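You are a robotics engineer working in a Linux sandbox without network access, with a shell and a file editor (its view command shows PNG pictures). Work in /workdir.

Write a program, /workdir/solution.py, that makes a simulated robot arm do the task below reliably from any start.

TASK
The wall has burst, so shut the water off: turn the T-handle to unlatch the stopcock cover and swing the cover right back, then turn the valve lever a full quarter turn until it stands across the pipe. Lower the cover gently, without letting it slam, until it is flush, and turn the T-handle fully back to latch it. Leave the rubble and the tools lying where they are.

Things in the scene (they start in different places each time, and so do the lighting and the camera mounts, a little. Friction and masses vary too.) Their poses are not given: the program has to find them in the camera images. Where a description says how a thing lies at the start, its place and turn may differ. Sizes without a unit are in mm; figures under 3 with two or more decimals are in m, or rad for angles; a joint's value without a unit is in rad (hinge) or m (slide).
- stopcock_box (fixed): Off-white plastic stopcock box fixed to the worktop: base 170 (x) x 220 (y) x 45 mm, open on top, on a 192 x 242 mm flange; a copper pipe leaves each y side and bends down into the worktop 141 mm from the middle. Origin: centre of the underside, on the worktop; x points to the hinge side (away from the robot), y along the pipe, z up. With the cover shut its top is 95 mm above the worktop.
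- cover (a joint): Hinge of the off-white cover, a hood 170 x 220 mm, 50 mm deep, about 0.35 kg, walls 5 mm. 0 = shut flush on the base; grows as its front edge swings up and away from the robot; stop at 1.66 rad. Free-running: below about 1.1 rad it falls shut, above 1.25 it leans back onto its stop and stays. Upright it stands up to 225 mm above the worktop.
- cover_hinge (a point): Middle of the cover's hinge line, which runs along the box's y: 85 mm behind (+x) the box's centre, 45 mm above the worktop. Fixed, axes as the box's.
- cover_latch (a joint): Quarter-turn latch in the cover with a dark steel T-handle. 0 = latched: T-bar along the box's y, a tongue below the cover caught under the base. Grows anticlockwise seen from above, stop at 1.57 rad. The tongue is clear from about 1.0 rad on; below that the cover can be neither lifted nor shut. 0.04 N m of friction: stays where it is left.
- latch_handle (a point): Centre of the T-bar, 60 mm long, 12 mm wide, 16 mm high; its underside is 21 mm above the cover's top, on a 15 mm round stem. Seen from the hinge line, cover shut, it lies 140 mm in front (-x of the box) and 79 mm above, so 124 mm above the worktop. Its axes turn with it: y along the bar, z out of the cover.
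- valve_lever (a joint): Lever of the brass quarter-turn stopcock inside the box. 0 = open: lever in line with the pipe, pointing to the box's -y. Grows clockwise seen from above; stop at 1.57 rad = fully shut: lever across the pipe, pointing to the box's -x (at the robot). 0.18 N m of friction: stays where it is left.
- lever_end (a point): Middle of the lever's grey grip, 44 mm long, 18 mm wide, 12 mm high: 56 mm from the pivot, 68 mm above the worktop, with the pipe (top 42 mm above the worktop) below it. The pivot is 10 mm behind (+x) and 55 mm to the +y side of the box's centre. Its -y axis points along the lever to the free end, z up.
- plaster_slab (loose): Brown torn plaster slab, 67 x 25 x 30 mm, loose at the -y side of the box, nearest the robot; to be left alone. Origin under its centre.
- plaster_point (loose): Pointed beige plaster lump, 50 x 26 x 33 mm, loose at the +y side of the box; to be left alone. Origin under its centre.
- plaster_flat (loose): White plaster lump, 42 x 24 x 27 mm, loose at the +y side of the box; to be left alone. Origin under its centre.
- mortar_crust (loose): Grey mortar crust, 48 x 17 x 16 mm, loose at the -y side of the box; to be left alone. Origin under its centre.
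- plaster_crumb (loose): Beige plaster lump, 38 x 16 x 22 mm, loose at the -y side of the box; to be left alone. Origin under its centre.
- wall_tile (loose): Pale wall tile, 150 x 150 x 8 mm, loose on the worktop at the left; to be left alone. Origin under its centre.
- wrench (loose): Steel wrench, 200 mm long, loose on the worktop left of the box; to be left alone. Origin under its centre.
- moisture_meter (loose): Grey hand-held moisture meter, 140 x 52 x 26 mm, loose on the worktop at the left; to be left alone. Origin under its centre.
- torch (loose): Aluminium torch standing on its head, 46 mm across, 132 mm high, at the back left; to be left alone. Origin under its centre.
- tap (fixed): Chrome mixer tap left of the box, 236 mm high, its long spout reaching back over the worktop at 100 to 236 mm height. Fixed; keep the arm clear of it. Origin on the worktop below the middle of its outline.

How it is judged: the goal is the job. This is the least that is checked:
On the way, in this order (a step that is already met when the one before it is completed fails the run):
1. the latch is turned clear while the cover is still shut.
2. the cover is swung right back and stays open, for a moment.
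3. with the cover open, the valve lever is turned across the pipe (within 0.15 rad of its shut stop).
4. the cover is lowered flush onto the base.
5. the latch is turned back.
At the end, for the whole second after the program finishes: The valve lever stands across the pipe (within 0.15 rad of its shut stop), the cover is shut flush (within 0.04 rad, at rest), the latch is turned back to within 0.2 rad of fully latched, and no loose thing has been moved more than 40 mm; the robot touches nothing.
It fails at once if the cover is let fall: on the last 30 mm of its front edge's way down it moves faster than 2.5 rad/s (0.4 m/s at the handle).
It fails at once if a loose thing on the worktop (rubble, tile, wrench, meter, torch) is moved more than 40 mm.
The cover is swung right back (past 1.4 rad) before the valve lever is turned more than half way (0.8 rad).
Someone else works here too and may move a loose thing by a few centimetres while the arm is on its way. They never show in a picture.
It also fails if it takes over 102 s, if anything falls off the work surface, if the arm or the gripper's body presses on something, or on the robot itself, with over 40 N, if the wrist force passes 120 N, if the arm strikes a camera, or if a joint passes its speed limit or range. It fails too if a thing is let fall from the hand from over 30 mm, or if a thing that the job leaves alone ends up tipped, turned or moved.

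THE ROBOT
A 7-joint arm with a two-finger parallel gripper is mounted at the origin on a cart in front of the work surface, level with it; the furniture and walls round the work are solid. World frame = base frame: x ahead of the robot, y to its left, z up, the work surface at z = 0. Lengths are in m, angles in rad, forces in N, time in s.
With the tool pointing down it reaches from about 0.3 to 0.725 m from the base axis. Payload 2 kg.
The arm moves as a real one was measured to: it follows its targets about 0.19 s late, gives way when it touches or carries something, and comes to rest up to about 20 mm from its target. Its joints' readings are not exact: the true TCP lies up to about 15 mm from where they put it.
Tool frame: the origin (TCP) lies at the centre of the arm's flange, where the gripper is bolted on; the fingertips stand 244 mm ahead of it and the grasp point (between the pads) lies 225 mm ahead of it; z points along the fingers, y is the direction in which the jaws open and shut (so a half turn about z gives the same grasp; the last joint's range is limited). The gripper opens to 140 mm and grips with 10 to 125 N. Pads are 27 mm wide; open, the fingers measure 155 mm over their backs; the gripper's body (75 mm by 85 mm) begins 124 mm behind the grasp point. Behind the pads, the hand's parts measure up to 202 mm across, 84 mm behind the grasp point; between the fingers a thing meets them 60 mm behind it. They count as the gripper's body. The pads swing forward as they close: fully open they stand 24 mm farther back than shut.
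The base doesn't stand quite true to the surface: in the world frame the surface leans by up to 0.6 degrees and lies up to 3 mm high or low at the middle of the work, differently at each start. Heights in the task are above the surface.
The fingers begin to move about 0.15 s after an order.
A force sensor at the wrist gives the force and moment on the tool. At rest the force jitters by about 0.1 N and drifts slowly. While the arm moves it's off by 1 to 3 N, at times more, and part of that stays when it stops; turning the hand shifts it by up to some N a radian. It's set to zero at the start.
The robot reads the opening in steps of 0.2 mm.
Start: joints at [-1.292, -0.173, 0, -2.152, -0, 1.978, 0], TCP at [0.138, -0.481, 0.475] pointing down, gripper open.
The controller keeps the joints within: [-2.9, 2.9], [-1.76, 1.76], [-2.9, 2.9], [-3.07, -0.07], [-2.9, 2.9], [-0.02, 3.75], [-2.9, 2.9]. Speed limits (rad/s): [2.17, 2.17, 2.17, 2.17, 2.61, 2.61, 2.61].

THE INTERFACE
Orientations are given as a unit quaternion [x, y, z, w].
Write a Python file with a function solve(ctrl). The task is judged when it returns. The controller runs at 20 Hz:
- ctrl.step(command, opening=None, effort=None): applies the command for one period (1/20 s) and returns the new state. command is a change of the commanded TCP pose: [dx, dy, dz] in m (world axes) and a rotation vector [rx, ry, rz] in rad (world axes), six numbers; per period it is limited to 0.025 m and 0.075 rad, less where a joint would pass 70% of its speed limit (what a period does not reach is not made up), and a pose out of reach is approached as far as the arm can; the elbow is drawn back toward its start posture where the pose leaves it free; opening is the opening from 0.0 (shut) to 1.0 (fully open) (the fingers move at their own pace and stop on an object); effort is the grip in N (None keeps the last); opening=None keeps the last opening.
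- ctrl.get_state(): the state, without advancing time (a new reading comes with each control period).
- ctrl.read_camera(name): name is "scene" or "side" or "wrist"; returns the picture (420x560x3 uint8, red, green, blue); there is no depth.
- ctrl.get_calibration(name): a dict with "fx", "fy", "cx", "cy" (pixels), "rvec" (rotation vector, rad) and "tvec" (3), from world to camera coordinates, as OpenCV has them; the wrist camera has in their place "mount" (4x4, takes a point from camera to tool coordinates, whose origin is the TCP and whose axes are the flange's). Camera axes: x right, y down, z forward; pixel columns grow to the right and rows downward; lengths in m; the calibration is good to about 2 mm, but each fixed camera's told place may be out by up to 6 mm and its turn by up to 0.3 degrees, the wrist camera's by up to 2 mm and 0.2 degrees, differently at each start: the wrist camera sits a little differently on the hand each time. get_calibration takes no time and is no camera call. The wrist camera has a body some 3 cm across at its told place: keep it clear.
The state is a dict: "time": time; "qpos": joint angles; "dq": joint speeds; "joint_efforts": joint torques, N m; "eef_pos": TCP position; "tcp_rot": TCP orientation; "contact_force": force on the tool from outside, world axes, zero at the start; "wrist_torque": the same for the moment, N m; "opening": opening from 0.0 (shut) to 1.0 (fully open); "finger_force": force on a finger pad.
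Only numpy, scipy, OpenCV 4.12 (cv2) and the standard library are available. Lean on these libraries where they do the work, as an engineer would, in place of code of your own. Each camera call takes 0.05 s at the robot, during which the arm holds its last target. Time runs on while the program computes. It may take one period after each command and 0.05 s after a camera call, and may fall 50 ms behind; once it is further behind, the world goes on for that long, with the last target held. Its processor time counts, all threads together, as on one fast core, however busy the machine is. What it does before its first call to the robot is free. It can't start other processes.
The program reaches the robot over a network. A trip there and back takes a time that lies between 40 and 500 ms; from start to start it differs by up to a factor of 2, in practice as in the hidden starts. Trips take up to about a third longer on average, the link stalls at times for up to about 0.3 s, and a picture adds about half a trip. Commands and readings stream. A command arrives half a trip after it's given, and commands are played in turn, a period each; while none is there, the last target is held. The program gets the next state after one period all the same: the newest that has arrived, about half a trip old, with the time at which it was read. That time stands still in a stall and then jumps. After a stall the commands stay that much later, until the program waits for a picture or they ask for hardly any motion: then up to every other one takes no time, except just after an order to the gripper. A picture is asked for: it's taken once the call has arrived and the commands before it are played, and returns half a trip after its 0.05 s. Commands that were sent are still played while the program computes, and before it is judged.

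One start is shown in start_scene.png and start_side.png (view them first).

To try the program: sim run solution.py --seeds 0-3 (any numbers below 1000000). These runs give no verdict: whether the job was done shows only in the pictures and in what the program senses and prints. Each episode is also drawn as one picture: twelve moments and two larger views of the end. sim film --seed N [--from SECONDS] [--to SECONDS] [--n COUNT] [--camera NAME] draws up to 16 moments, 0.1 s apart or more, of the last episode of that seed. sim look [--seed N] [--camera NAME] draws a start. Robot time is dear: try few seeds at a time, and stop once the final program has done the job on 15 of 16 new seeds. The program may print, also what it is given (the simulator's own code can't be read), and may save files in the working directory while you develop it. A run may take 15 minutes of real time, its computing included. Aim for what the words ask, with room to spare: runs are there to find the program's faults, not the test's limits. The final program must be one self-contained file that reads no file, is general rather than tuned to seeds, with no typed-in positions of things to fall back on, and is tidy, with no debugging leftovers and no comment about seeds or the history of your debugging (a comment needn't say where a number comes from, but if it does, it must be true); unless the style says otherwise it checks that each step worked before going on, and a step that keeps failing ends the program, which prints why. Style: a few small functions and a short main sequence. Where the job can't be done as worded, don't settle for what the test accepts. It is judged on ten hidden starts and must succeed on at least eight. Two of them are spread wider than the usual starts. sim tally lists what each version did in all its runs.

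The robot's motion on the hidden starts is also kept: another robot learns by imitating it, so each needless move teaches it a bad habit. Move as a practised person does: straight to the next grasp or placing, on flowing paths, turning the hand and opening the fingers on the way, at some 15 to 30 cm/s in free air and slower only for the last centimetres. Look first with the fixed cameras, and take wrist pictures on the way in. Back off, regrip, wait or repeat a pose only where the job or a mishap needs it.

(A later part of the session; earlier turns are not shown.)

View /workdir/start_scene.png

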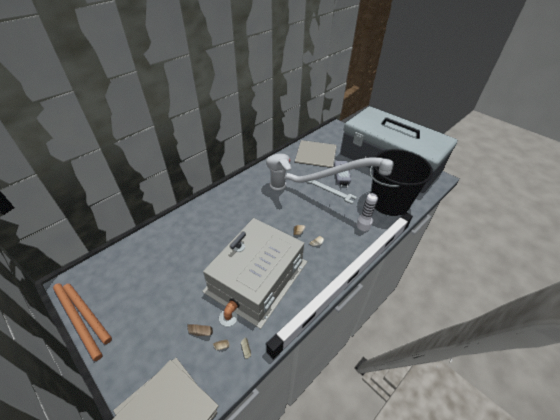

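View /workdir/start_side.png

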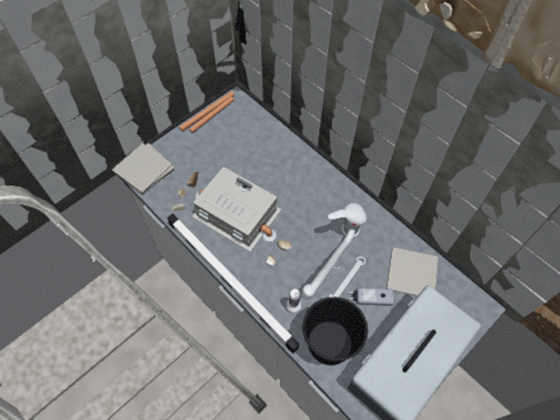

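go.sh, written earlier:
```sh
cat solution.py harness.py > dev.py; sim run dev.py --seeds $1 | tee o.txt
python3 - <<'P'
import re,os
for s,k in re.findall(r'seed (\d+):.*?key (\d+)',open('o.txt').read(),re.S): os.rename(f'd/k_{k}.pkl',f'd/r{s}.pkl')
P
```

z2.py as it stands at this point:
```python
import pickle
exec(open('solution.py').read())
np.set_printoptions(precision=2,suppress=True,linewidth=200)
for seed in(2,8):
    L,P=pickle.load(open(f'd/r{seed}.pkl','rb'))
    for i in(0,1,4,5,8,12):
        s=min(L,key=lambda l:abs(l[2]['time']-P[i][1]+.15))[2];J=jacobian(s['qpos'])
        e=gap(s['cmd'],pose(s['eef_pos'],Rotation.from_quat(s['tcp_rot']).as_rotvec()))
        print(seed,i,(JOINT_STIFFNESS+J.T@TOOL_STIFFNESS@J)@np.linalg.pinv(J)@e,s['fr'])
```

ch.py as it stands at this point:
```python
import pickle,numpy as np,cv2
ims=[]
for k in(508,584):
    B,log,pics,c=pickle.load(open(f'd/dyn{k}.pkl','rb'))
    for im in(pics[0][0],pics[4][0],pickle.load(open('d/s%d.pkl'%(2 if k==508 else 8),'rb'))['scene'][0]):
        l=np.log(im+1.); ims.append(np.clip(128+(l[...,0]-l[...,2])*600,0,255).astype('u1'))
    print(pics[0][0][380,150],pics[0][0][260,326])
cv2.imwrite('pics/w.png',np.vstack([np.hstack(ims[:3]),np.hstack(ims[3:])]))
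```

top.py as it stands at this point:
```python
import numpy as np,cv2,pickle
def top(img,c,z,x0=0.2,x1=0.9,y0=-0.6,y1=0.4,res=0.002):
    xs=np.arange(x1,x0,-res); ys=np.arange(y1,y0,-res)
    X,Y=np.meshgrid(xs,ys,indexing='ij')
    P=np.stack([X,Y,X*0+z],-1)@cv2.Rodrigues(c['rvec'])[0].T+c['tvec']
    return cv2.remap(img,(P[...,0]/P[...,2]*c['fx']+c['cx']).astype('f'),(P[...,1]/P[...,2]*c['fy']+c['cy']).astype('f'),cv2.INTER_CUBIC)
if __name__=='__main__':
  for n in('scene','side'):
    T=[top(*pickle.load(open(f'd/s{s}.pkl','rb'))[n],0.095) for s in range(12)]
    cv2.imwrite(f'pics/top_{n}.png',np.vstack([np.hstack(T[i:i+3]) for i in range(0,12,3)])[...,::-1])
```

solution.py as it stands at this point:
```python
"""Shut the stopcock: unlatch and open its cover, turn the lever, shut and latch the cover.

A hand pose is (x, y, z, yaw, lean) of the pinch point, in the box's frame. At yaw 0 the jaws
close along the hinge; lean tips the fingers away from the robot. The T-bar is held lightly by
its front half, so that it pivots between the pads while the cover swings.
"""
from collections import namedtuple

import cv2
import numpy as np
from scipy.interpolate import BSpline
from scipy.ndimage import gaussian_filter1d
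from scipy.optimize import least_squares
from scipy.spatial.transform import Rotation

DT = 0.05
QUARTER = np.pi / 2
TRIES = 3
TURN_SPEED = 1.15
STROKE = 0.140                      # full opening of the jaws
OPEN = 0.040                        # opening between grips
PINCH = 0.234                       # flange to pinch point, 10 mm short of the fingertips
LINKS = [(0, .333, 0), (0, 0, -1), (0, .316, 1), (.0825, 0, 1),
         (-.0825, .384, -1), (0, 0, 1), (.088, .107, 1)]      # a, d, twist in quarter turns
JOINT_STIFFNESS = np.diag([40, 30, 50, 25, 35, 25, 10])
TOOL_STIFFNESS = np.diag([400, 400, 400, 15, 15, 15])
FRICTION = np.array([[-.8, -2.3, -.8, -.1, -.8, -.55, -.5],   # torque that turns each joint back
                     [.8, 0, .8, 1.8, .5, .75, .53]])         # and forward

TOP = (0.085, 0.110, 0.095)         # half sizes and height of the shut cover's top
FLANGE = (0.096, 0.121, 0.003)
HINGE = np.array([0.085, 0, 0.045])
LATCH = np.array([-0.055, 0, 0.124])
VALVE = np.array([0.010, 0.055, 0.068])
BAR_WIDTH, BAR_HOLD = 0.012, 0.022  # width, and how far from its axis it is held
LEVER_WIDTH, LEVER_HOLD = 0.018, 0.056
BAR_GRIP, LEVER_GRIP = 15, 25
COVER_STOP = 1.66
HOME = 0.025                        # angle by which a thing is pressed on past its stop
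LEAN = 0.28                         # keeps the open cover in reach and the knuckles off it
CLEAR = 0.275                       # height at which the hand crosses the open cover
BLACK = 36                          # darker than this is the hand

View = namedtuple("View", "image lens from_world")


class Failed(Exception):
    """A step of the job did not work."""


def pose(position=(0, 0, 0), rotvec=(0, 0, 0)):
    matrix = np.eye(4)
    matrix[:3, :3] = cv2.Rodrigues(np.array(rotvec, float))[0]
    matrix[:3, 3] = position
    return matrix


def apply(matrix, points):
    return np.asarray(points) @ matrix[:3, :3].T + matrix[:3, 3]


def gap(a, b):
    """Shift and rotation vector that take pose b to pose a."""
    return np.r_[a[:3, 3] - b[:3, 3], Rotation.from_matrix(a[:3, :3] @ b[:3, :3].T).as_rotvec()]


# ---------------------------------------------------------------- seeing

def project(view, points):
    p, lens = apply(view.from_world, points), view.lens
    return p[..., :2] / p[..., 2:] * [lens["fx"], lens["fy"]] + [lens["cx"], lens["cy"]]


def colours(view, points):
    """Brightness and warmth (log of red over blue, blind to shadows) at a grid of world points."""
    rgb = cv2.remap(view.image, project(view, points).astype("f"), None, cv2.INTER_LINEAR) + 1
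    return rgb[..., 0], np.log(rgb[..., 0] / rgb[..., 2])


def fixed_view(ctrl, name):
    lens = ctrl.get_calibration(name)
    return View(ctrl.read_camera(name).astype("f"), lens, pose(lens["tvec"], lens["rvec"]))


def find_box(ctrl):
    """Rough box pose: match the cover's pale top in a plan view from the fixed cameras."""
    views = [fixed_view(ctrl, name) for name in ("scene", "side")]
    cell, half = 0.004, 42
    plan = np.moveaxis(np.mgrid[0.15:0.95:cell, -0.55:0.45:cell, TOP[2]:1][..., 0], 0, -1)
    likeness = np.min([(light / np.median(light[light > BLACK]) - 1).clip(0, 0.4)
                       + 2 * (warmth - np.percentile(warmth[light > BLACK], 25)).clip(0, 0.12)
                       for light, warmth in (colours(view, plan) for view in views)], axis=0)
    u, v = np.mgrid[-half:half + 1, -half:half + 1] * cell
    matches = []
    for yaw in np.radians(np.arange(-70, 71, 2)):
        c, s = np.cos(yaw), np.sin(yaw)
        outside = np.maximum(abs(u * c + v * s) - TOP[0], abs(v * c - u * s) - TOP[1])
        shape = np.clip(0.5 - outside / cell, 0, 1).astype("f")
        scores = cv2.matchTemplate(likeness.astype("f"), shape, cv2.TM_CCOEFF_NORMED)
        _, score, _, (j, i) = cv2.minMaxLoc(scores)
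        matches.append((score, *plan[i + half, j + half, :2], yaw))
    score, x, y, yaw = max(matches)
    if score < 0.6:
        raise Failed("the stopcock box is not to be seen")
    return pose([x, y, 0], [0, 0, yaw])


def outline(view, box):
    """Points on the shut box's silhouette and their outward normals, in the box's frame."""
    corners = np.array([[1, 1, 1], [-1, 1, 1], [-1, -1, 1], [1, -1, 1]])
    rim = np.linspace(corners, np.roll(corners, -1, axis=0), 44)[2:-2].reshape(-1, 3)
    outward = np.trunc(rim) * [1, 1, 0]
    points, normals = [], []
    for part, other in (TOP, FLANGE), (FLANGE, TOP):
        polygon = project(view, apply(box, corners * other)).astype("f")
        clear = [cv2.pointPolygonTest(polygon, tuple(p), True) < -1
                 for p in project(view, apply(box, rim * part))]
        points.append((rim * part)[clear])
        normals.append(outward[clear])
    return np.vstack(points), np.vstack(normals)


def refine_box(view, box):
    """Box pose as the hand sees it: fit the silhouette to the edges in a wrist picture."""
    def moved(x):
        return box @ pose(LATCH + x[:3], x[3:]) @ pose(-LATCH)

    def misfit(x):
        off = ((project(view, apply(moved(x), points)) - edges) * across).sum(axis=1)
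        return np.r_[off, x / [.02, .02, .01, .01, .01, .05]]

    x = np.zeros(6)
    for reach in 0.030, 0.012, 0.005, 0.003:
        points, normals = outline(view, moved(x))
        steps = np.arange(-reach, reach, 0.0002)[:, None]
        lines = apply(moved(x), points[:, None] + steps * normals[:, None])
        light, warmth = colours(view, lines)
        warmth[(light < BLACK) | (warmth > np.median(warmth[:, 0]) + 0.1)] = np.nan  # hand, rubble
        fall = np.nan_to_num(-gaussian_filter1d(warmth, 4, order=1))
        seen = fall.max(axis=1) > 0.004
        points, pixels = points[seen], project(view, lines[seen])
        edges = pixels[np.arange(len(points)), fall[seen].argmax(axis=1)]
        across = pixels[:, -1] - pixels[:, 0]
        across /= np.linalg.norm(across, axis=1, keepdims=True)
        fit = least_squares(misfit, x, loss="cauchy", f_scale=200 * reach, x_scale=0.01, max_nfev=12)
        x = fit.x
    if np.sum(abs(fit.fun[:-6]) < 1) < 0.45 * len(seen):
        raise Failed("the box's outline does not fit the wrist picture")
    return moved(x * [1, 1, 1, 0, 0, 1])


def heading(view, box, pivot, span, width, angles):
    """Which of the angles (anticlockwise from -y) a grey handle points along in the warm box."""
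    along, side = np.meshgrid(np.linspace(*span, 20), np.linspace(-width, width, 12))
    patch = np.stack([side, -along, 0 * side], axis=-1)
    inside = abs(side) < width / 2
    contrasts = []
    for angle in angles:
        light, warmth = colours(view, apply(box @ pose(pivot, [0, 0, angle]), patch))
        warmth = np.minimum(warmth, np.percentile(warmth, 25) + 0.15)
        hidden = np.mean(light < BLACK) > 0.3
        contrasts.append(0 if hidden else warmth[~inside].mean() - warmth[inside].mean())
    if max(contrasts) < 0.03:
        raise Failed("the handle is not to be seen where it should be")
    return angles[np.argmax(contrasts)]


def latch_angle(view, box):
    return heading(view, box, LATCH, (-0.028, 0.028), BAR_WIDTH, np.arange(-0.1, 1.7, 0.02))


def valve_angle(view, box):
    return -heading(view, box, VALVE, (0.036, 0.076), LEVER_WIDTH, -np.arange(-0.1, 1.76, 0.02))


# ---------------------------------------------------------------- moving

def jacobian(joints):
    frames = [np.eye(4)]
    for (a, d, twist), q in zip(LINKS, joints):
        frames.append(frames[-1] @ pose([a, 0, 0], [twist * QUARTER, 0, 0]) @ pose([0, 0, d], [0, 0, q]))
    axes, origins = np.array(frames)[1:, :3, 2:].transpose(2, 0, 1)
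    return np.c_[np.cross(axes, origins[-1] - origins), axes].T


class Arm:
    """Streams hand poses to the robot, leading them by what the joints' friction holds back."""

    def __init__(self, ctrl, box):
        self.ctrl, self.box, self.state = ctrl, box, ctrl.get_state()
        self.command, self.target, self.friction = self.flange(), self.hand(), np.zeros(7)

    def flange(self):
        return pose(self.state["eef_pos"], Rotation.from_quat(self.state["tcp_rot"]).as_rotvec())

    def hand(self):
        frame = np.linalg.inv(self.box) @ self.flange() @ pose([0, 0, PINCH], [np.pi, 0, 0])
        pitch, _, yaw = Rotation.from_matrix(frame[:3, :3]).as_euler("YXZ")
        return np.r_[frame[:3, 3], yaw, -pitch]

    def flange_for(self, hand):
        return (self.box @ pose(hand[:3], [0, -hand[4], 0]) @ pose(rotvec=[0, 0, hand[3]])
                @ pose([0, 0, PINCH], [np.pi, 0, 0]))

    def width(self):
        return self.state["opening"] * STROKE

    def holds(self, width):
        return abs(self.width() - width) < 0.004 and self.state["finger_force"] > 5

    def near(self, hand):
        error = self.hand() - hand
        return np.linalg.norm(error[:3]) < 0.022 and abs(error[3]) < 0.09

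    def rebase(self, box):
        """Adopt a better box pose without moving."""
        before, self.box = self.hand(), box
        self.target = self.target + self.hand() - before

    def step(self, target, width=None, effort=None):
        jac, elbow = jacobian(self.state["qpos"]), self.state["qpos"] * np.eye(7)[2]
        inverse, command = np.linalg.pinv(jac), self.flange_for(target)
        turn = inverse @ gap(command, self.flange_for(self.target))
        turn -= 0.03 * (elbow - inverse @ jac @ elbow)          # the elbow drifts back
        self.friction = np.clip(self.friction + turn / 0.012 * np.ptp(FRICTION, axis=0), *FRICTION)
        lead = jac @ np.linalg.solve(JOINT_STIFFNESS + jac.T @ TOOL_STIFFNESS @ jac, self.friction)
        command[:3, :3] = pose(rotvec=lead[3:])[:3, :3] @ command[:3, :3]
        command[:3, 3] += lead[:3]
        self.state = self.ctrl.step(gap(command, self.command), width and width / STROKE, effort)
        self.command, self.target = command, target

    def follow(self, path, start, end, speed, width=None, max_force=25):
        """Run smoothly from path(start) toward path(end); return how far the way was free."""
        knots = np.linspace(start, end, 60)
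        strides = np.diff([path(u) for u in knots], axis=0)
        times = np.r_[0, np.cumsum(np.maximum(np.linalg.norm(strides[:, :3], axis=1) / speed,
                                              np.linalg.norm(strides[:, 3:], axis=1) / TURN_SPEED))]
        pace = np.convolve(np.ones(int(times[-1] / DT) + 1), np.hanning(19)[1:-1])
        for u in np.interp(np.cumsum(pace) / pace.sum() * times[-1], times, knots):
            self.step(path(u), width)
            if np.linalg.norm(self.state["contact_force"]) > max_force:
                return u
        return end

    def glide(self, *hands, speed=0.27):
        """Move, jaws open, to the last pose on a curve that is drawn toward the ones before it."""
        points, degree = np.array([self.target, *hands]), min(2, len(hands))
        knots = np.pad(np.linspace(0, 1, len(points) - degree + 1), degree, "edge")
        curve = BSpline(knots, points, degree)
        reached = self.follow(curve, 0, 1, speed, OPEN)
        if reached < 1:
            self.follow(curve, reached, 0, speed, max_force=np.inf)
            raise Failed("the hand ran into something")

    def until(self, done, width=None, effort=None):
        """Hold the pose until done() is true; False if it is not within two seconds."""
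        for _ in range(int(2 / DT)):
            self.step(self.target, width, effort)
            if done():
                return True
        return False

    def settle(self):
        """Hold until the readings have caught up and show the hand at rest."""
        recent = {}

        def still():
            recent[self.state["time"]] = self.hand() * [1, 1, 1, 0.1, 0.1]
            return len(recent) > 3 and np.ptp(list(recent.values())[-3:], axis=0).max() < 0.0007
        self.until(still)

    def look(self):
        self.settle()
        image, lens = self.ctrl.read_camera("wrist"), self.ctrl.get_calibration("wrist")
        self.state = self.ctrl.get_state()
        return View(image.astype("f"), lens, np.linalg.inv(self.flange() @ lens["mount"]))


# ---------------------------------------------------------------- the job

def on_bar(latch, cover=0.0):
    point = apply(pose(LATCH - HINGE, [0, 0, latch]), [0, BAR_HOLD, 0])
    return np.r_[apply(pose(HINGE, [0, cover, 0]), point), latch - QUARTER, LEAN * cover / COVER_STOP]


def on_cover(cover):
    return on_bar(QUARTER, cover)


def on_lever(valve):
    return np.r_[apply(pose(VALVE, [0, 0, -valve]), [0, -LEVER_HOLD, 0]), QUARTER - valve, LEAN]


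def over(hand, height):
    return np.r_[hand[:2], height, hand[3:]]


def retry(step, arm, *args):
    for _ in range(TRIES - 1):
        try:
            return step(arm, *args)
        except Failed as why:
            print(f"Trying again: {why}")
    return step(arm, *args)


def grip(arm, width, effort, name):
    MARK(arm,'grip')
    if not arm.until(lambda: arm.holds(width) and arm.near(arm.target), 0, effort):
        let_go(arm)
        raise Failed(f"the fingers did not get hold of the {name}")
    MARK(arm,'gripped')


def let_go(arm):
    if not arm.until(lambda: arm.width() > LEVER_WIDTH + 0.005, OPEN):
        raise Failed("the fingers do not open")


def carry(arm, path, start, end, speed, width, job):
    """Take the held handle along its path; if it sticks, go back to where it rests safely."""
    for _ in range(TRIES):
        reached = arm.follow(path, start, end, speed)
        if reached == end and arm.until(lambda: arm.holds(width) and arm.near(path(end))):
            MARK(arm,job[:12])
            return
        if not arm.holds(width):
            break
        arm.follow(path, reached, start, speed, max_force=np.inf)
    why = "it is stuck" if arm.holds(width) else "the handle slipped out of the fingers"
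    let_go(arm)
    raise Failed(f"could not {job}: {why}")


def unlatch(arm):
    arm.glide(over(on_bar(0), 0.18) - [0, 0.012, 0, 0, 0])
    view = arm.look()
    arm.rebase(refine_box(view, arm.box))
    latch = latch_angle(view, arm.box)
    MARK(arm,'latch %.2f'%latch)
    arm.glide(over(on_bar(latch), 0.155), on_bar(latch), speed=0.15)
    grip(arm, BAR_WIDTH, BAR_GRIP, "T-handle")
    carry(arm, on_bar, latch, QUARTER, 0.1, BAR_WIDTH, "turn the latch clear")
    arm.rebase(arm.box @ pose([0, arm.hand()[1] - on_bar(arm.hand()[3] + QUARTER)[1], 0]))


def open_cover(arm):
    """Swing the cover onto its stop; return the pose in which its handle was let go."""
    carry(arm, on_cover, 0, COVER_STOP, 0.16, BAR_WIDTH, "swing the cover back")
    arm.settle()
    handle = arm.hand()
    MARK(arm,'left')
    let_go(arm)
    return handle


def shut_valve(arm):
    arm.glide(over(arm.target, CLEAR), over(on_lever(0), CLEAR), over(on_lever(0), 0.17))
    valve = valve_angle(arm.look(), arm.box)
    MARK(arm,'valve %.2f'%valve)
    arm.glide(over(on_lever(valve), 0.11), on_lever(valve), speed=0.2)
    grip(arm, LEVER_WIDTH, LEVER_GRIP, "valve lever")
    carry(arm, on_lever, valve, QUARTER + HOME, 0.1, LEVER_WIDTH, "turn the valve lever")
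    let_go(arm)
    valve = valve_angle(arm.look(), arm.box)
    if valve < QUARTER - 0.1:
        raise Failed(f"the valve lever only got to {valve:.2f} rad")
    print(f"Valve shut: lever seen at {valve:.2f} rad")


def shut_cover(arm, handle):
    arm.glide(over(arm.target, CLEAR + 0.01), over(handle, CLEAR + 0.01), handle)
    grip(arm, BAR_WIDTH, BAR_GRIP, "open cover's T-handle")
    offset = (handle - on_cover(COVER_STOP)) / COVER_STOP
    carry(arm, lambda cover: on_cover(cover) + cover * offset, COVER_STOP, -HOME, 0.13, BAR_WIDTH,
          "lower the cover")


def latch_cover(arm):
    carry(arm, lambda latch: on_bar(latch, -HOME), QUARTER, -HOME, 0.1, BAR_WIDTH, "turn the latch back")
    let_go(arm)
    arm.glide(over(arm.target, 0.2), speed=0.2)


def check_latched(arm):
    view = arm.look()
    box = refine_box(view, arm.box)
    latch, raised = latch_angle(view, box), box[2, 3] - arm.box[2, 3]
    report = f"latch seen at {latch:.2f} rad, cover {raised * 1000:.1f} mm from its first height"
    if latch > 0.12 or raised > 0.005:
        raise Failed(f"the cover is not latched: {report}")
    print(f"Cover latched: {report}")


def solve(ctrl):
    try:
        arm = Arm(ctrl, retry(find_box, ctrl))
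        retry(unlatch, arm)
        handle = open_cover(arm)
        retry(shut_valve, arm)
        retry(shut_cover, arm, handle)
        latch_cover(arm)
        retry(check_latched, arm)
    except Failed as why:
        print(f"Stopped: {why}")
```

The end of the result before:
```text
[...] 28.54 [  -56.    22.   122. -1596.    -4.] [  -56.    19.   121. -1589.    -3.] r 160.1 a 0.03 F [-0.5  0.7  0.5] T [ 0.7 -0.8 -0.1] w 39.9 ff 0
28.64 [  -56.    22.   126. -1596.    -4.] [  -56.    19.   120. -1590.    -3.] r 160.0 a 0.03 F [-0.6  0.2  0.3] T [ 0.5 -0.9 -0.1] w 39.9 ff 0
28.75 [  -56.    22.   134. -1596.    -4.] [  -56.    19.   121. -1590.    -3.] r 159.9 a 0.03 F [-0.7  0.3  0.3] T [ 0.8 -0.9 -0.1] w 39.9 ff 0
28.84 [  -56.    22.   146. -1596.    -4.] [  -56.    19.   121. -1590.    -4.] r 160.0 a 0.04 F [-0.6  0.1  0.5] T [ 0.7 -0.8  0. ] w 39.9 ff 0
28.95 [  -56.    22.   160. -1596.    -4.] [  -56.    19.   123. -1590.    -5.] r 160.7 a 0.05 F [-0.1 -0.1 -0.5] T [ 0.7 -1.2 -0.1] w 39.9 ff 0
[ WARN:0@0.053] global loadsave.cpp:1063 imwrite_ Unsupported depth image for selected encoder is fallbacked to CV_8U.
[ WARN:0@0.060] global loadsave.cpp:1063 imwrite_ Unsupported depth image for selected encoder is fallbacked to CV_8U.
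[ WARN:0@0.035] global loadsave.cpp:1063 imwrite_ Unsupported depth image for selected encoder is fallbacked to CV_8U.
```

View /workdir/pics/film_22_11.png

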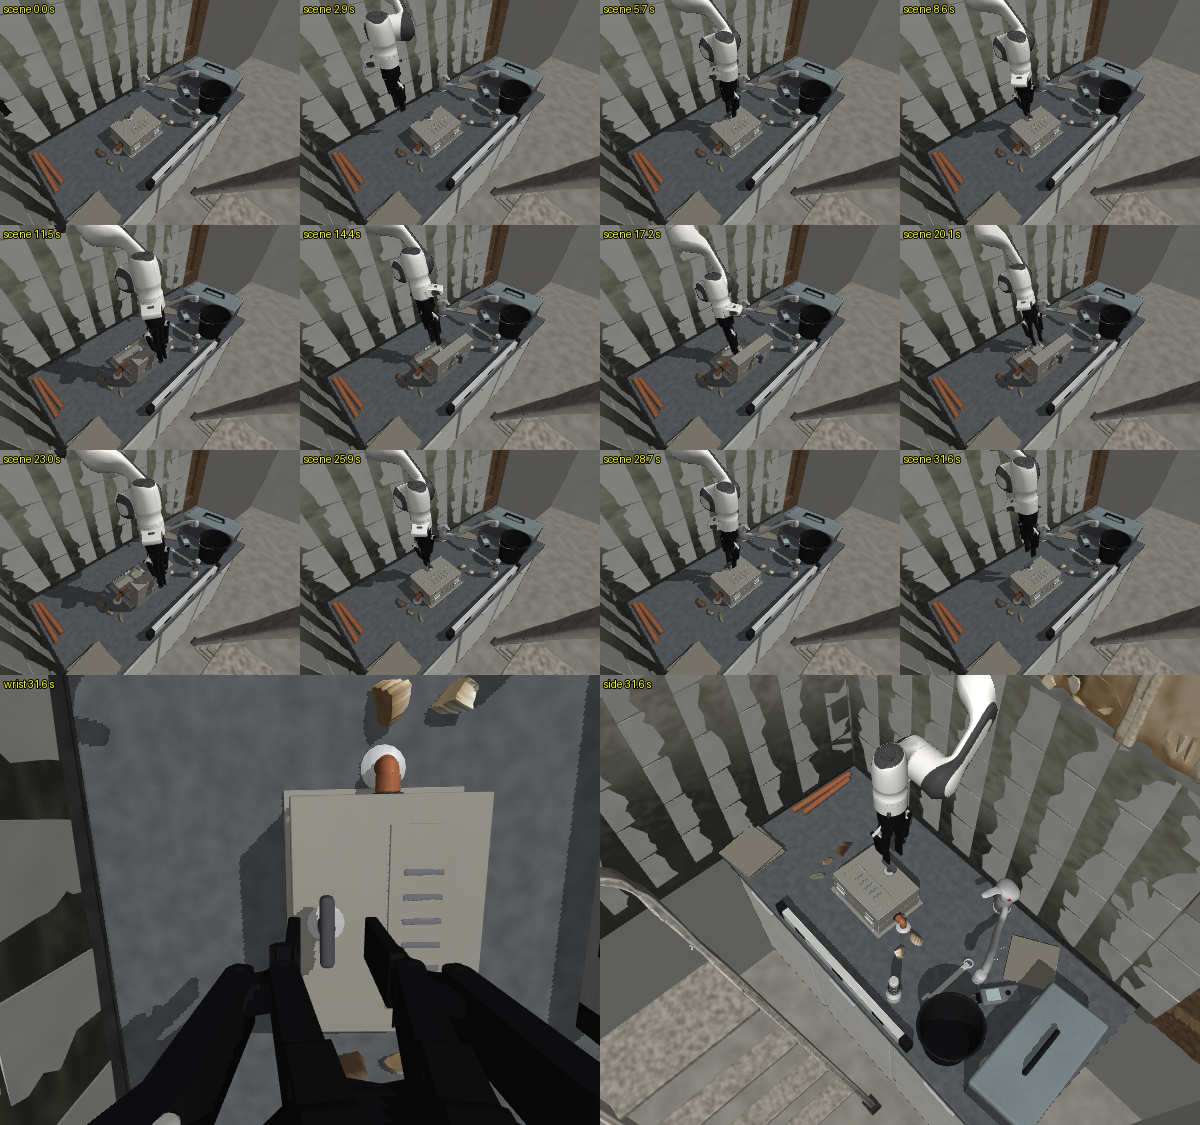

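```bash
cd /workdir; python3 - <<'E'
s=open('solution.py').read()
def rep(a,b):
    global s
    assert a in s,a
    s=s.replace(a,b)
rep('''        times = np.r_[0, np.cumsum(np.maximum(np.linalg.norm(strides[:, :3], axis=1) / speed,
                                              np.linalg.norm(strides[:, 3:], axis=1) / TURN_SPEED))]
        pace = np.convolve(np.ones(int(times[-1] / DT) + 1), np.hanning(19)[1:-1])
''','''        lengths, turns = (np.linalg.norm(part, axis=1) for part in np.hsplit(strides, [3]))
        speeds = np.minimum(speed, 0.04 + 3 * (lengths.sum() - np.cumsum(lengths)))  # slow arrival
        times = np.r_[0, np.cumsum(np.maximum(lengths / speeds, turns / TURN_SPEED))]
        pace = np.convolve(np.ones(int(times[-1] / DT) + 1), np.hanning(15)[1:-1])
''')
rep('''    return np.r_[apply(pose(VALVE, [0, 0, -valve]), [0, -LEVER_HOLD, 0]), QUARTER - valve, LEAN]
''','''    point = apply(pose(VALVE, [0, 0, -valve]), [0, -LEVER_HOLD, 0])
    return np.r_[point, QUARTER - valve, LEVER_LEAN]
''')
import re
s=re.sub(r'LEAN = 0.28 .*\n','''COVER_LEAN = 0.25                   # keeps the open cover's handle within reach
LEVER_LEAN = 0.14                   # keeps the knuckles off the open cover
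''',s)
rep('''    return np.r_[apply(pose(HINGE, [0, cover, 0]), point), latch - QUARTER, LEAN * cover / COVER_STOP]
''','''    point = apply(pose(HINGE, [0, cover, 0]), point)
    return np.r_[point, latch - QUARTER, COVER_LEAN * cover / COVER_STOP]
''')
s=re.sub(r'BLACK = 36 .*\n',"BLACK = 0.16                        # relative brightness below which a pixel is the hand\n",s)
rep('''    return rgb[..., 0], np.log(rgb[..., 0] / rgb[..., 2])''','''    white = np.percentile(view.image[::16, ::16, 0], 92)
    return rgb[..., 0] / white, np.log(rgb[..., 0] / rgb[..., 2])''')
a=s.index('def carry');b=s.index('def shut_valve')
s=s[:a]+'''def carry(arm, path, start, end, speed, width, job):
    """Take the held handle along its path; if it sticks, go back to where it rests safely."""
    if arm.holds(width):
        reached = arm.follow(path, start, end, speed)
        if reached == end and arm.until(lambda: arm.holds(width) and arm.near(path(end))):
            MARK(arm,job[:12])
            return
    if not arm.holds(width):
        raise Failed(f"could not {job}: the handle slipped out of the fingers")
    arm.follow(path, reached, start, speed, max_force=np.inf)
    raise Failed(f"could not {job}: it is stuck")


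def open_cover(arm):
    """Unlatch the cover and swing it onto its stop; return the pose in which it was let go."""
    arm.glide(over(on_bar(0), 0.18) - [0, 0.012, 0, 0, 0])
    view = arm.look()
    arm.rebase(refine_box(view, arm.box))
    latch = latch_angle(view, arm.box)
    MARK(arm,'latch %.2f'%latch)
    arm.glide(over(on_bar(latch), 0.155), on_bar(latch))
    grip(arm, BAR_WIDTH, BAR_GRIP, "T-handle")
    carry(arm, on_bar, latch, QUARTER, 0.1, BAR_WIDTH, "turn the latch clear")
    hand = arm.hand()                                   # the bar has centred it along the hinge
    arm.rebase(arm.box @ pose([0, hand[1] - on_bar(hand[3] + QUARTER)[1], 0]))
    carry(arm, on_cover, 0, COVER_STOP, 0.17, BAR_WIDTH, "swing the cover back")
    arm.settle()
    handle = arm.hand()
    MARK(arm,'left')
    let_go(arm)
    return handle


'''+s[b:]
rep("on_lever(valve), speed=0.2)","on_lever(valve))")
rep("over(arm.target, 0.2), speed=0.2)","over(arm.target, 0.2))")
rep("def glide(self, *hands, speed=0.27)","def glide(self, *hands)")
rep("curve, 0, 1, speed, OPEN","curve, 0, 1, SPEED, OPEN");rep("curve, reached, 0, speed,","curve, reached, 0, SPEED,")
rep("TURN_SPEED = 1.15","SPEED, TURN_SPEED = 0.26, 1.15")
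rep("-HOME, 0.13,","-HOME, 0.15,")
rep('''        retry(unlatch, arm)
        handle = open_cover(arm)
''','''        handle = retry(open_cover, arm)
''');rep("        latch_cover(arm)\n","        retry(latch_cover, arm)\n")
open('solution.py','w').write(s)
E
bash go.sh 5,7,9
cat > vt2.py <<'E'
import pickle,sys
src=open('solution.py').read().replace("    if np.sum(abs(fit.fun","    DBG.append(np.sum(abs(fit.fun[:-6])<1)/len(seen))\n    if np.sum(abs(fit.fun").replace("    if max(contrasts) <","    DBG.append(max(contrasts))\n    if max(contrasts) <").replace("    if score < 0.6","    DBG.append(score)\n    if score < 0.6")
DBG=[];exec(src)
np.set_printoptions(precision=2,suppress=True,linewidth=200)
rng=np.random.default_rng(0);ims=[]
for seed in sys.argv[1:]:
    L,P=pickle.load(open(f'd/r{seed}.pkl','rb'));b0=L[0][3];bf=L[-1][3]
    print(seed,'box',b0[:2,3],'corr',gap(np.linalg.inv(b0)@bf,np.eye(4))*1e3,'white',np.percentile(P[0][0][0][...,0],[5,92,99]))
    ims.append(np.hstack([p[0][0][:,100:510] for p in P[:4]]))
    for g in(1,.5,1.15,1.3):
        V=[View(np.round(np.clip(p[0][0]*g+(g<1)*rng.normal(0,.7,p[0][0].shape),0,255)).astype('f'),*p[0][1:]) for p in P];DBG.clear();o=[]
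        for f in(lambda:gap(refine_box(V[0],b0),bf)[[0,1,2,5]]*1e3,lambda:latch_angle(V[0],refine_box(V[0],b0)),lambda:valve_angle(V[1],bf),lambda:valve_angle(V[2],bf),lambda:latch_angle(V[3],refine_box(V[3],bf))):
            try:o.append(str(np.round(f(),2)))
            except Exception as e:o.append('FAIL'+type(e).__name__)
        print('  ',g,*o,np.array(DBG))
cv2.imwrite('pics/w.png',np.vstack(ims[-4:])[...,::-1].astype('u1'))
class C:
    def __init__(s,o):s.o=o
    def read_camera(s,n):return s.o[n][0]
    def get_calibration(s,n):return s.o[n][1]
DBG.clear()
for s in range(12): find_box(C(pickle.load(open(f'd/s{s}.pkl','rb'))))
print(np.array(DBG))
E
python3 vt2.py 3 8 11 5 7 9
```

View /workdir/pics/w.png

```text
seed 5: ran (29.87 s, 0.12 s of it while the program computed)
  peaks (forces smoothed over 0.04 s; joint_speed as a share of its limit): {'wrist_N': 6.02, 'joint_speed': 0.49}
  printed:
    key 14502
      3.8 latch 0.10   err [-0.4 -0.6  0.3  2.2 -0.2] w 39.9 F [ 0.7 -0.2 -0.4] Tz -0.02 ff 0
      5.0 grip         err [-0.5 -0.9  0.4 -1.9 -2.8] w 39.9 F [ 0.6  0.7 -0.2] Tz -0.01 ff 0
      5.4 gripped      err [ 0.5 -0.6 -0.8 -1.  -0.1] w 11.2 F [-1.5  0.7  1.6] Tz -0.04 ff 18
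      7.4 turn the lat err [  1.8   1.7  -0.9 -55.1   5.1] w 11.2 F [ 0.6  0.1 -1.1] Tz 0.00 ff 18
     10.1 swing the co err [0.4 2.9 2.7 0.3 4.9] w 11.2 F [ 0.1 -0.3  1.2] Tz 0.05 ff 18
     10.3 left         err [1.9 3.  1.9 0.5 5.5] w 11.2 F [-0.3  0.1  0.6] Tz 0.05 ff 18
     13.7 valve 0.24   err [-0.9  2.5 -1.5 -1.4 -5.3] w 39.9 F [ 0.6 -2.4 -0.2] Tz 0.08 ff 0
     15.1 grip         err [-1.1  2.2  0.6 -1.5 -4.6] w 39.9 F [ 0.2 -1.6 -0.2] Tz 0.06 ff 0
     15.5 gripped      err [ 0.1  1.8 -0.4 -2.8 -0.8] w 17.1 F [-0.2  0.   2.5] Tz 0.10 ff 29
     17.4 turn the val err [-0.4 -1.2 -0.4 79.  -2.2] w 16.9 F [-0.2 -0.3 -0.7] Tz 0.28 ff 24
    Valve shut: lever seen at 1.64 rad
     21.0 grip         err [ 0.6 -1.7  0.1  0.6  1.2] w 39.9 F [-0.8 -1.2 -0.1] Tz 0.04 ff 0
     21.4 gripped      err [ 1.2  0.6 -0.5 -1.   2.5] w 10.9 F [-2.8 -5.1  2. ] Tz -0.36 ff 20
     24.3 lower the co err [ 4.2  0.5  4.9  1.8 17.7] w 10.9 F [-0.8 -1.3  4.2] Tz 0.06 ff 19
     26.4 turn the lat err [ 1.1 -1.3  4.6 59.5  9.7] w 10.9 F [0.4 1.2 2.5] Tz -0.00 ff 19
    Cover latched: latch seen at 0.06 rad, cover 0.6 mm from its first height
seed 7: ran (31.15 s, 0.12 s of it while the program computed)
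  peaks (forces smoothed over 0.04 s; joint_speed as a share of its limit): {'wrist_N': 7.85, 'joint_speed': 0.47}
  printed:
    key 502
      4.1 latch 0.02   err [ 0.2 -0.6  0.4  2.1  1.9] w 39.9 F [-0.2 -0.1 -0.4] Tz -0.00 ff 0
      5.3 grip         err [-0.3 -0.9  1.   1.  -1.9] w 39.9 F [-0.4 -0.3 -0.3] Tz -0.01 ff 0
      5.8 gripped      err [ 1.8 -0.8 -0.7  3.2  3. ] w 11.2 F [-1.3 -0.4  4.3] Tz -0.01 ff 17
      7.8 turn the lat err [  5.    3.3  -0.8 -67.7  11.9] w 11.2 F [ 2.4  1.6 -4.6] Tz -0.01 ff 15
     10.5 swing the co err [ 3.2  3.1  4.9  0.7 10.3] w 11.2 F [0.1 2.4 2.2] Tz 0.05 ff 16
     10.7 left         err [ 4.8  3.1  4.   0.9 11. ] w 11.2 F [0.  2.7 1.9] Tz 0.07 ff 16
     14.6 valve 0.12   err [-3.5  2.2  0.8 -0.5 -4. ] w 39.9 F [-2.1 -0.8 -0.3] Tz 0.03 ff 0
     16.1 grip         err [-1.6  1.   0.7  3.8 -6.8] w 39.9 F [-2.2 -0.8  0.1] Tz 0.02 ff 0
     16.5 gripped      err [ 0.7  0.4 -0.7  1.1  0.1] w 17.8 F [-1.4 -1.1  0.7] Tz -0.28 ff 24
     18.5 turn the val err [ 1.2 -1.1 -1.2 63.3  0.5] w 16.6 F [-0.4  1.5 -1.1] Tz 0.26 ff 24
    Valve shut: lever seen at 1.60 rad
     22.1 grip         err [-0.7 -1.8 -0.2 -0.4 -2. ] w 39.9 F [-1.1  0.5 -0.1] Tz 0.03 ff 0
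     22.5 gripped      err [ 0.2 -1.6 -0.8 -0.3 -0.3] w 13.7 F [-2.3  6.5  4.7] Tz 0.69 ff 6
     25.5 lower the co err [ 5.3  0.5  4.4 -0.1 18.6] w 10.9 F [-0.8  2.   3.6] Tz 0.01 ff 19
     27.5 turn the lat err [ 2.7 -0.4  4.2 68.4 16.7] w 10.9 F [-1.1  0.8  2.3] Tz 0.00 ff 19
    Cover latched: latch seen at 0.00 rad, cover 0.5 mm from its first height
seed 9: ran (31.17 s, 0.12 s of it while the program computed)
  peaks (forces smoothed over 0.04 s; joint_speed as a share of its limit): {'wrist_N': 8.04, 'joint_speed': 0.47}
  printed:
    key 94323
      4.5 latch 0.04   err [ 0.2 -0.7  0.4  2.1  2.1] w 39.9 F [-0.1  0.3 -0.4] Tz 0.01 ff 0
      5.7 grip         err [-0.4 -1.1  1.6  0.7 -2.1] w 39.9 F [ 0.1 -0.6 -0.7] Tz -0.01 ff 0
      6.2 gripped      err [ 0.4 -0.8 -0.5  1.5 -0.4] w 11.2 F [-1.6  0.3 -0.2] Tz -0.01 ff 18
      8.2 turn the lat err [  2.9   2.9  -0.3 -75.1   5.5] w 11.2 F [ 2.   2.6 -3.2] Tz -0.04 ff 18
     10.8 swing the co err [0.2 3.9 3.1 1.2 3.7] w 11.2 F [0.2 3.  2. ] Tz -0.01 ff 19
     11.1 left         err [2.3 3.9 1.9 1.3 4.6] w 11.2 F [-0.1  3.5  1.3] Tz 0.00 ff 19
     14.6 valve 0.18   err [-1.   1.5 -1.7 -0.4 -5.9] w 39.9 F [-1.7  0.8 -0.2] Tz -0.04 ff 0
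     16.0 grip         err [-1.4  0.9  0.6  3.7 -6.4] w 39.9 F [-2.2  0.9 -0.6] Tz -0.04 ff 0
     16.4 gripped      err [ 0.4  0.1 -0.5  3.3 -0.6] w 17.8 F [0.6 1.6 4. ] Tz -0.04 ff 14
     18.4 turn the val err [-1.  -1.4 -0.6 65.1 -2.2] w 16.6 F [-1.1  1.7 -0.5] Tz 0.19 ff 24
    Valve shut: lever seen at 1.64 rad
     21.9 grip         err [-0.   0.9  0.9  1.2 -2.5] w 39.9 F [-0.5  1.5 -0.6] Tz -0.01 ff 0
     22.4 gripped      err [ 1.5  0.4 -0.7  1.1  0.7] w 10.9 F [-2.3  1.7  1. ] Tz -0.06 ff 19
     25.4 lower the co err [ 4.2  0.6  5.8  0.8 18.5] w 10.9 F [-0.7  2.4  3.9] Tz 0.01 ff 19
     27.5 turn the lat err [ 0.8 -1.1  5.3 80.4 12.8] w 10.9 F [-0.4  1.3  2.7] Tz 0.01 ff 18
    Cover latched: latch seen at 0.04 rad, cover 0.6 mm from its first height
seed 5 drawn, picture: /workdir/pics/film_25_5.png
seed 7 drawn, picture: /workdir/pics/film_25_7.png
seed 9 drawn, picture: /workdir/pics/film_25_9.png
3 run
3 box [ 0.47 -0.13] corr [ -3.59  -5.87   4.57   0.     0.   -36.39] white [ 24. 209. 234.]
   1 [-0.5  -1.72  0.    0.12] 0.08 0.12 1.64 0.0 [0.64 0.64 0.08 0.09 0.08 0.63 0.08]
   0.5 [-0.5  -1.56  0.07 -0.75] 0.06 0.16 1.64 -0.02 [0.59 0.59 0.08 0.09 0.08 0.6  0.07]
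   1.15 [-0.47 -1.76 -0.06  0.67] 0.08 0.12 1.64 0.0 [0.64 0.64 0.08 0.08 0.08 0.63 0.08]
   1.3 [-0.76 -1.66  0.16  0.58] 0.06 0.12 1.64 0.0 [0.64 0.64 0.08 0.09 0.06 0.63 0.08]
8 box [0.59 0.06] corr [ -0.31  -2.89   8.71   0.     0.   -32.47] white [ 15. 217. 232.]
   1 [ 0.47 -2.27 -0.01  0.13] 0.1 0.2 1.62 -0.02 [0.65 0.65 0.08 0.1  0.1  0.62 0.07]
   0.5 [ 0.73 -2.01  0.1   0.44] 0.08 0.16 1.62 -0.02 [0.65 0.65 0.07 0.09 0.1  0.62 0.07]
   1.15 [ 0.43 -2.25 -0.03  0.23] 0.1 0.2 1.62 -0.02 [0.65 0.65 0.08 0.1  0.09 0.62 0.07]
   1.3 [ 0.4  -1.97  0.68  0.19] 0.12 0.2 1.62 0.04 [0.65 0.65 0.07 0.09 0.08 0.6  0.07]
11 box [ 0.55 -0.02] corr [ -7.39  -4.8    4.9    0.     0.   -32.77] white [ 27. 217. 221.]
   1 [-0.05 -2.96 -0.01 -0.  ] 0.0 0.1 1.62 0.04 [0.64 0.64 0.07 0.07 0.09 0.66 0.08]
   0.5 [-0.22 -3.26 -0.12  0.79] 0.1 0.08 1.62 0.04 [0.68 0.68 0.07 0.07 0.09 0.72 0.07]
   1.15 [-0.07 -3.    0.02  0.  ] 0.0 0.08 1.62 0.04 [0.64 0.64 0.08 0.07 0.08 0.66 0.08]
   1.3 [-0.26 -2.91  0.29  0.05] 0.0 0.08 1.62 0.06 [0.65 0.65 0.07 0.07 0.06 0.66 0.07]
5 box [ 0.55 -0.18] corr [  3.06  -8.47   4.98   0.     0.   -44.76] white [ 12. 212. 227.]
   1 [-0.15 -0.44  0.    0.  ] 0.1 0.24 1.64 0.06 [0.62 0.62 0.07 0.09 0.07 0.63 0.07]
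   0.5 [ 0.05 -0.45  0.15 -1.12] 0.08 0.22 1.62 0.06 [0.62 0.62 0.07 0.09 0.07 0.61 0.07]
   1.15 [-0.07 -0.54  0.03  0.15] 0.1 0.24 1.64 -0.04 [0.62 0.62 0.08 0.09 0.07 0.64 0.07]
   1.3 [ 0.1  -0.26  0.67 -0.58] 0.12 0.24 1.64 0.06 [0.62 0.62 0.07 0.08 0.06 0.64 0.06]
7 box [ 0.58 -0.09] corr [  1.32 -12.06   9.05   0.     0.   -29.08] white [ 15. 208. 228.]
   1 [ 0.33 -1.83  0.    0.  ] 0.02 0.12 1.6 0.0 [0.61 0.61 0.09 0.11 0.09 0.61 0.09]
   0.5 [ 0.18 -1.97  0.14  0.13] 0.02 0.12 1.6 -0.04 [0.6  0.6  0.09 0.11 0.09 0.61 0.09]
   1.15 [ 0.41 -1.84  0.01  0.21] 0.02 0.12 1.6 0.0 [0.61 0.61 0.09 0.11 0.09 0.61 0.09]
   1.3 [ 0.07 -1.85  0.21  0.36] 0.02 0.12 1.6 0.0 [0.61 0.61 0.09 0.11 0.09 0.61 0.09]
9 box [0.58 0.01] corr [ -3.14 -15.65   8.69   0.     0.   -31.21] white [ 21. 208. 224.]
   1 [ 0.35 -1.21  0.    0.  ] 0.04 0.18 1.64 0.04 [0.62 0.62 0.06 0.09 0.04 0.66 0.05]
   0.5 [ 0.86 -1.29  0.12  1.31] 0.1 0.18 1.64 0.04 [0.63 0.63 0.06 0.09 0.05 0.69 0.06]
   1.15 [ 0.44 -1.23 -0.05  0.54] 0.04 0.2 1.64 0.06 [0.6  0.6  0.07 0.09 0.04 0.67 0.06]
   1.3 [ 0.44 -1.17  0.14 -0.25] 0.04 0.18 1.64 0.06 [0.62 0.62 0.06 0.08 0.03 0.66 0.06]
[0.92 0.92 0.91 0.92 0.93 0.92 0.91 0.91 0.88 0.9  0.93 0.87]
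```

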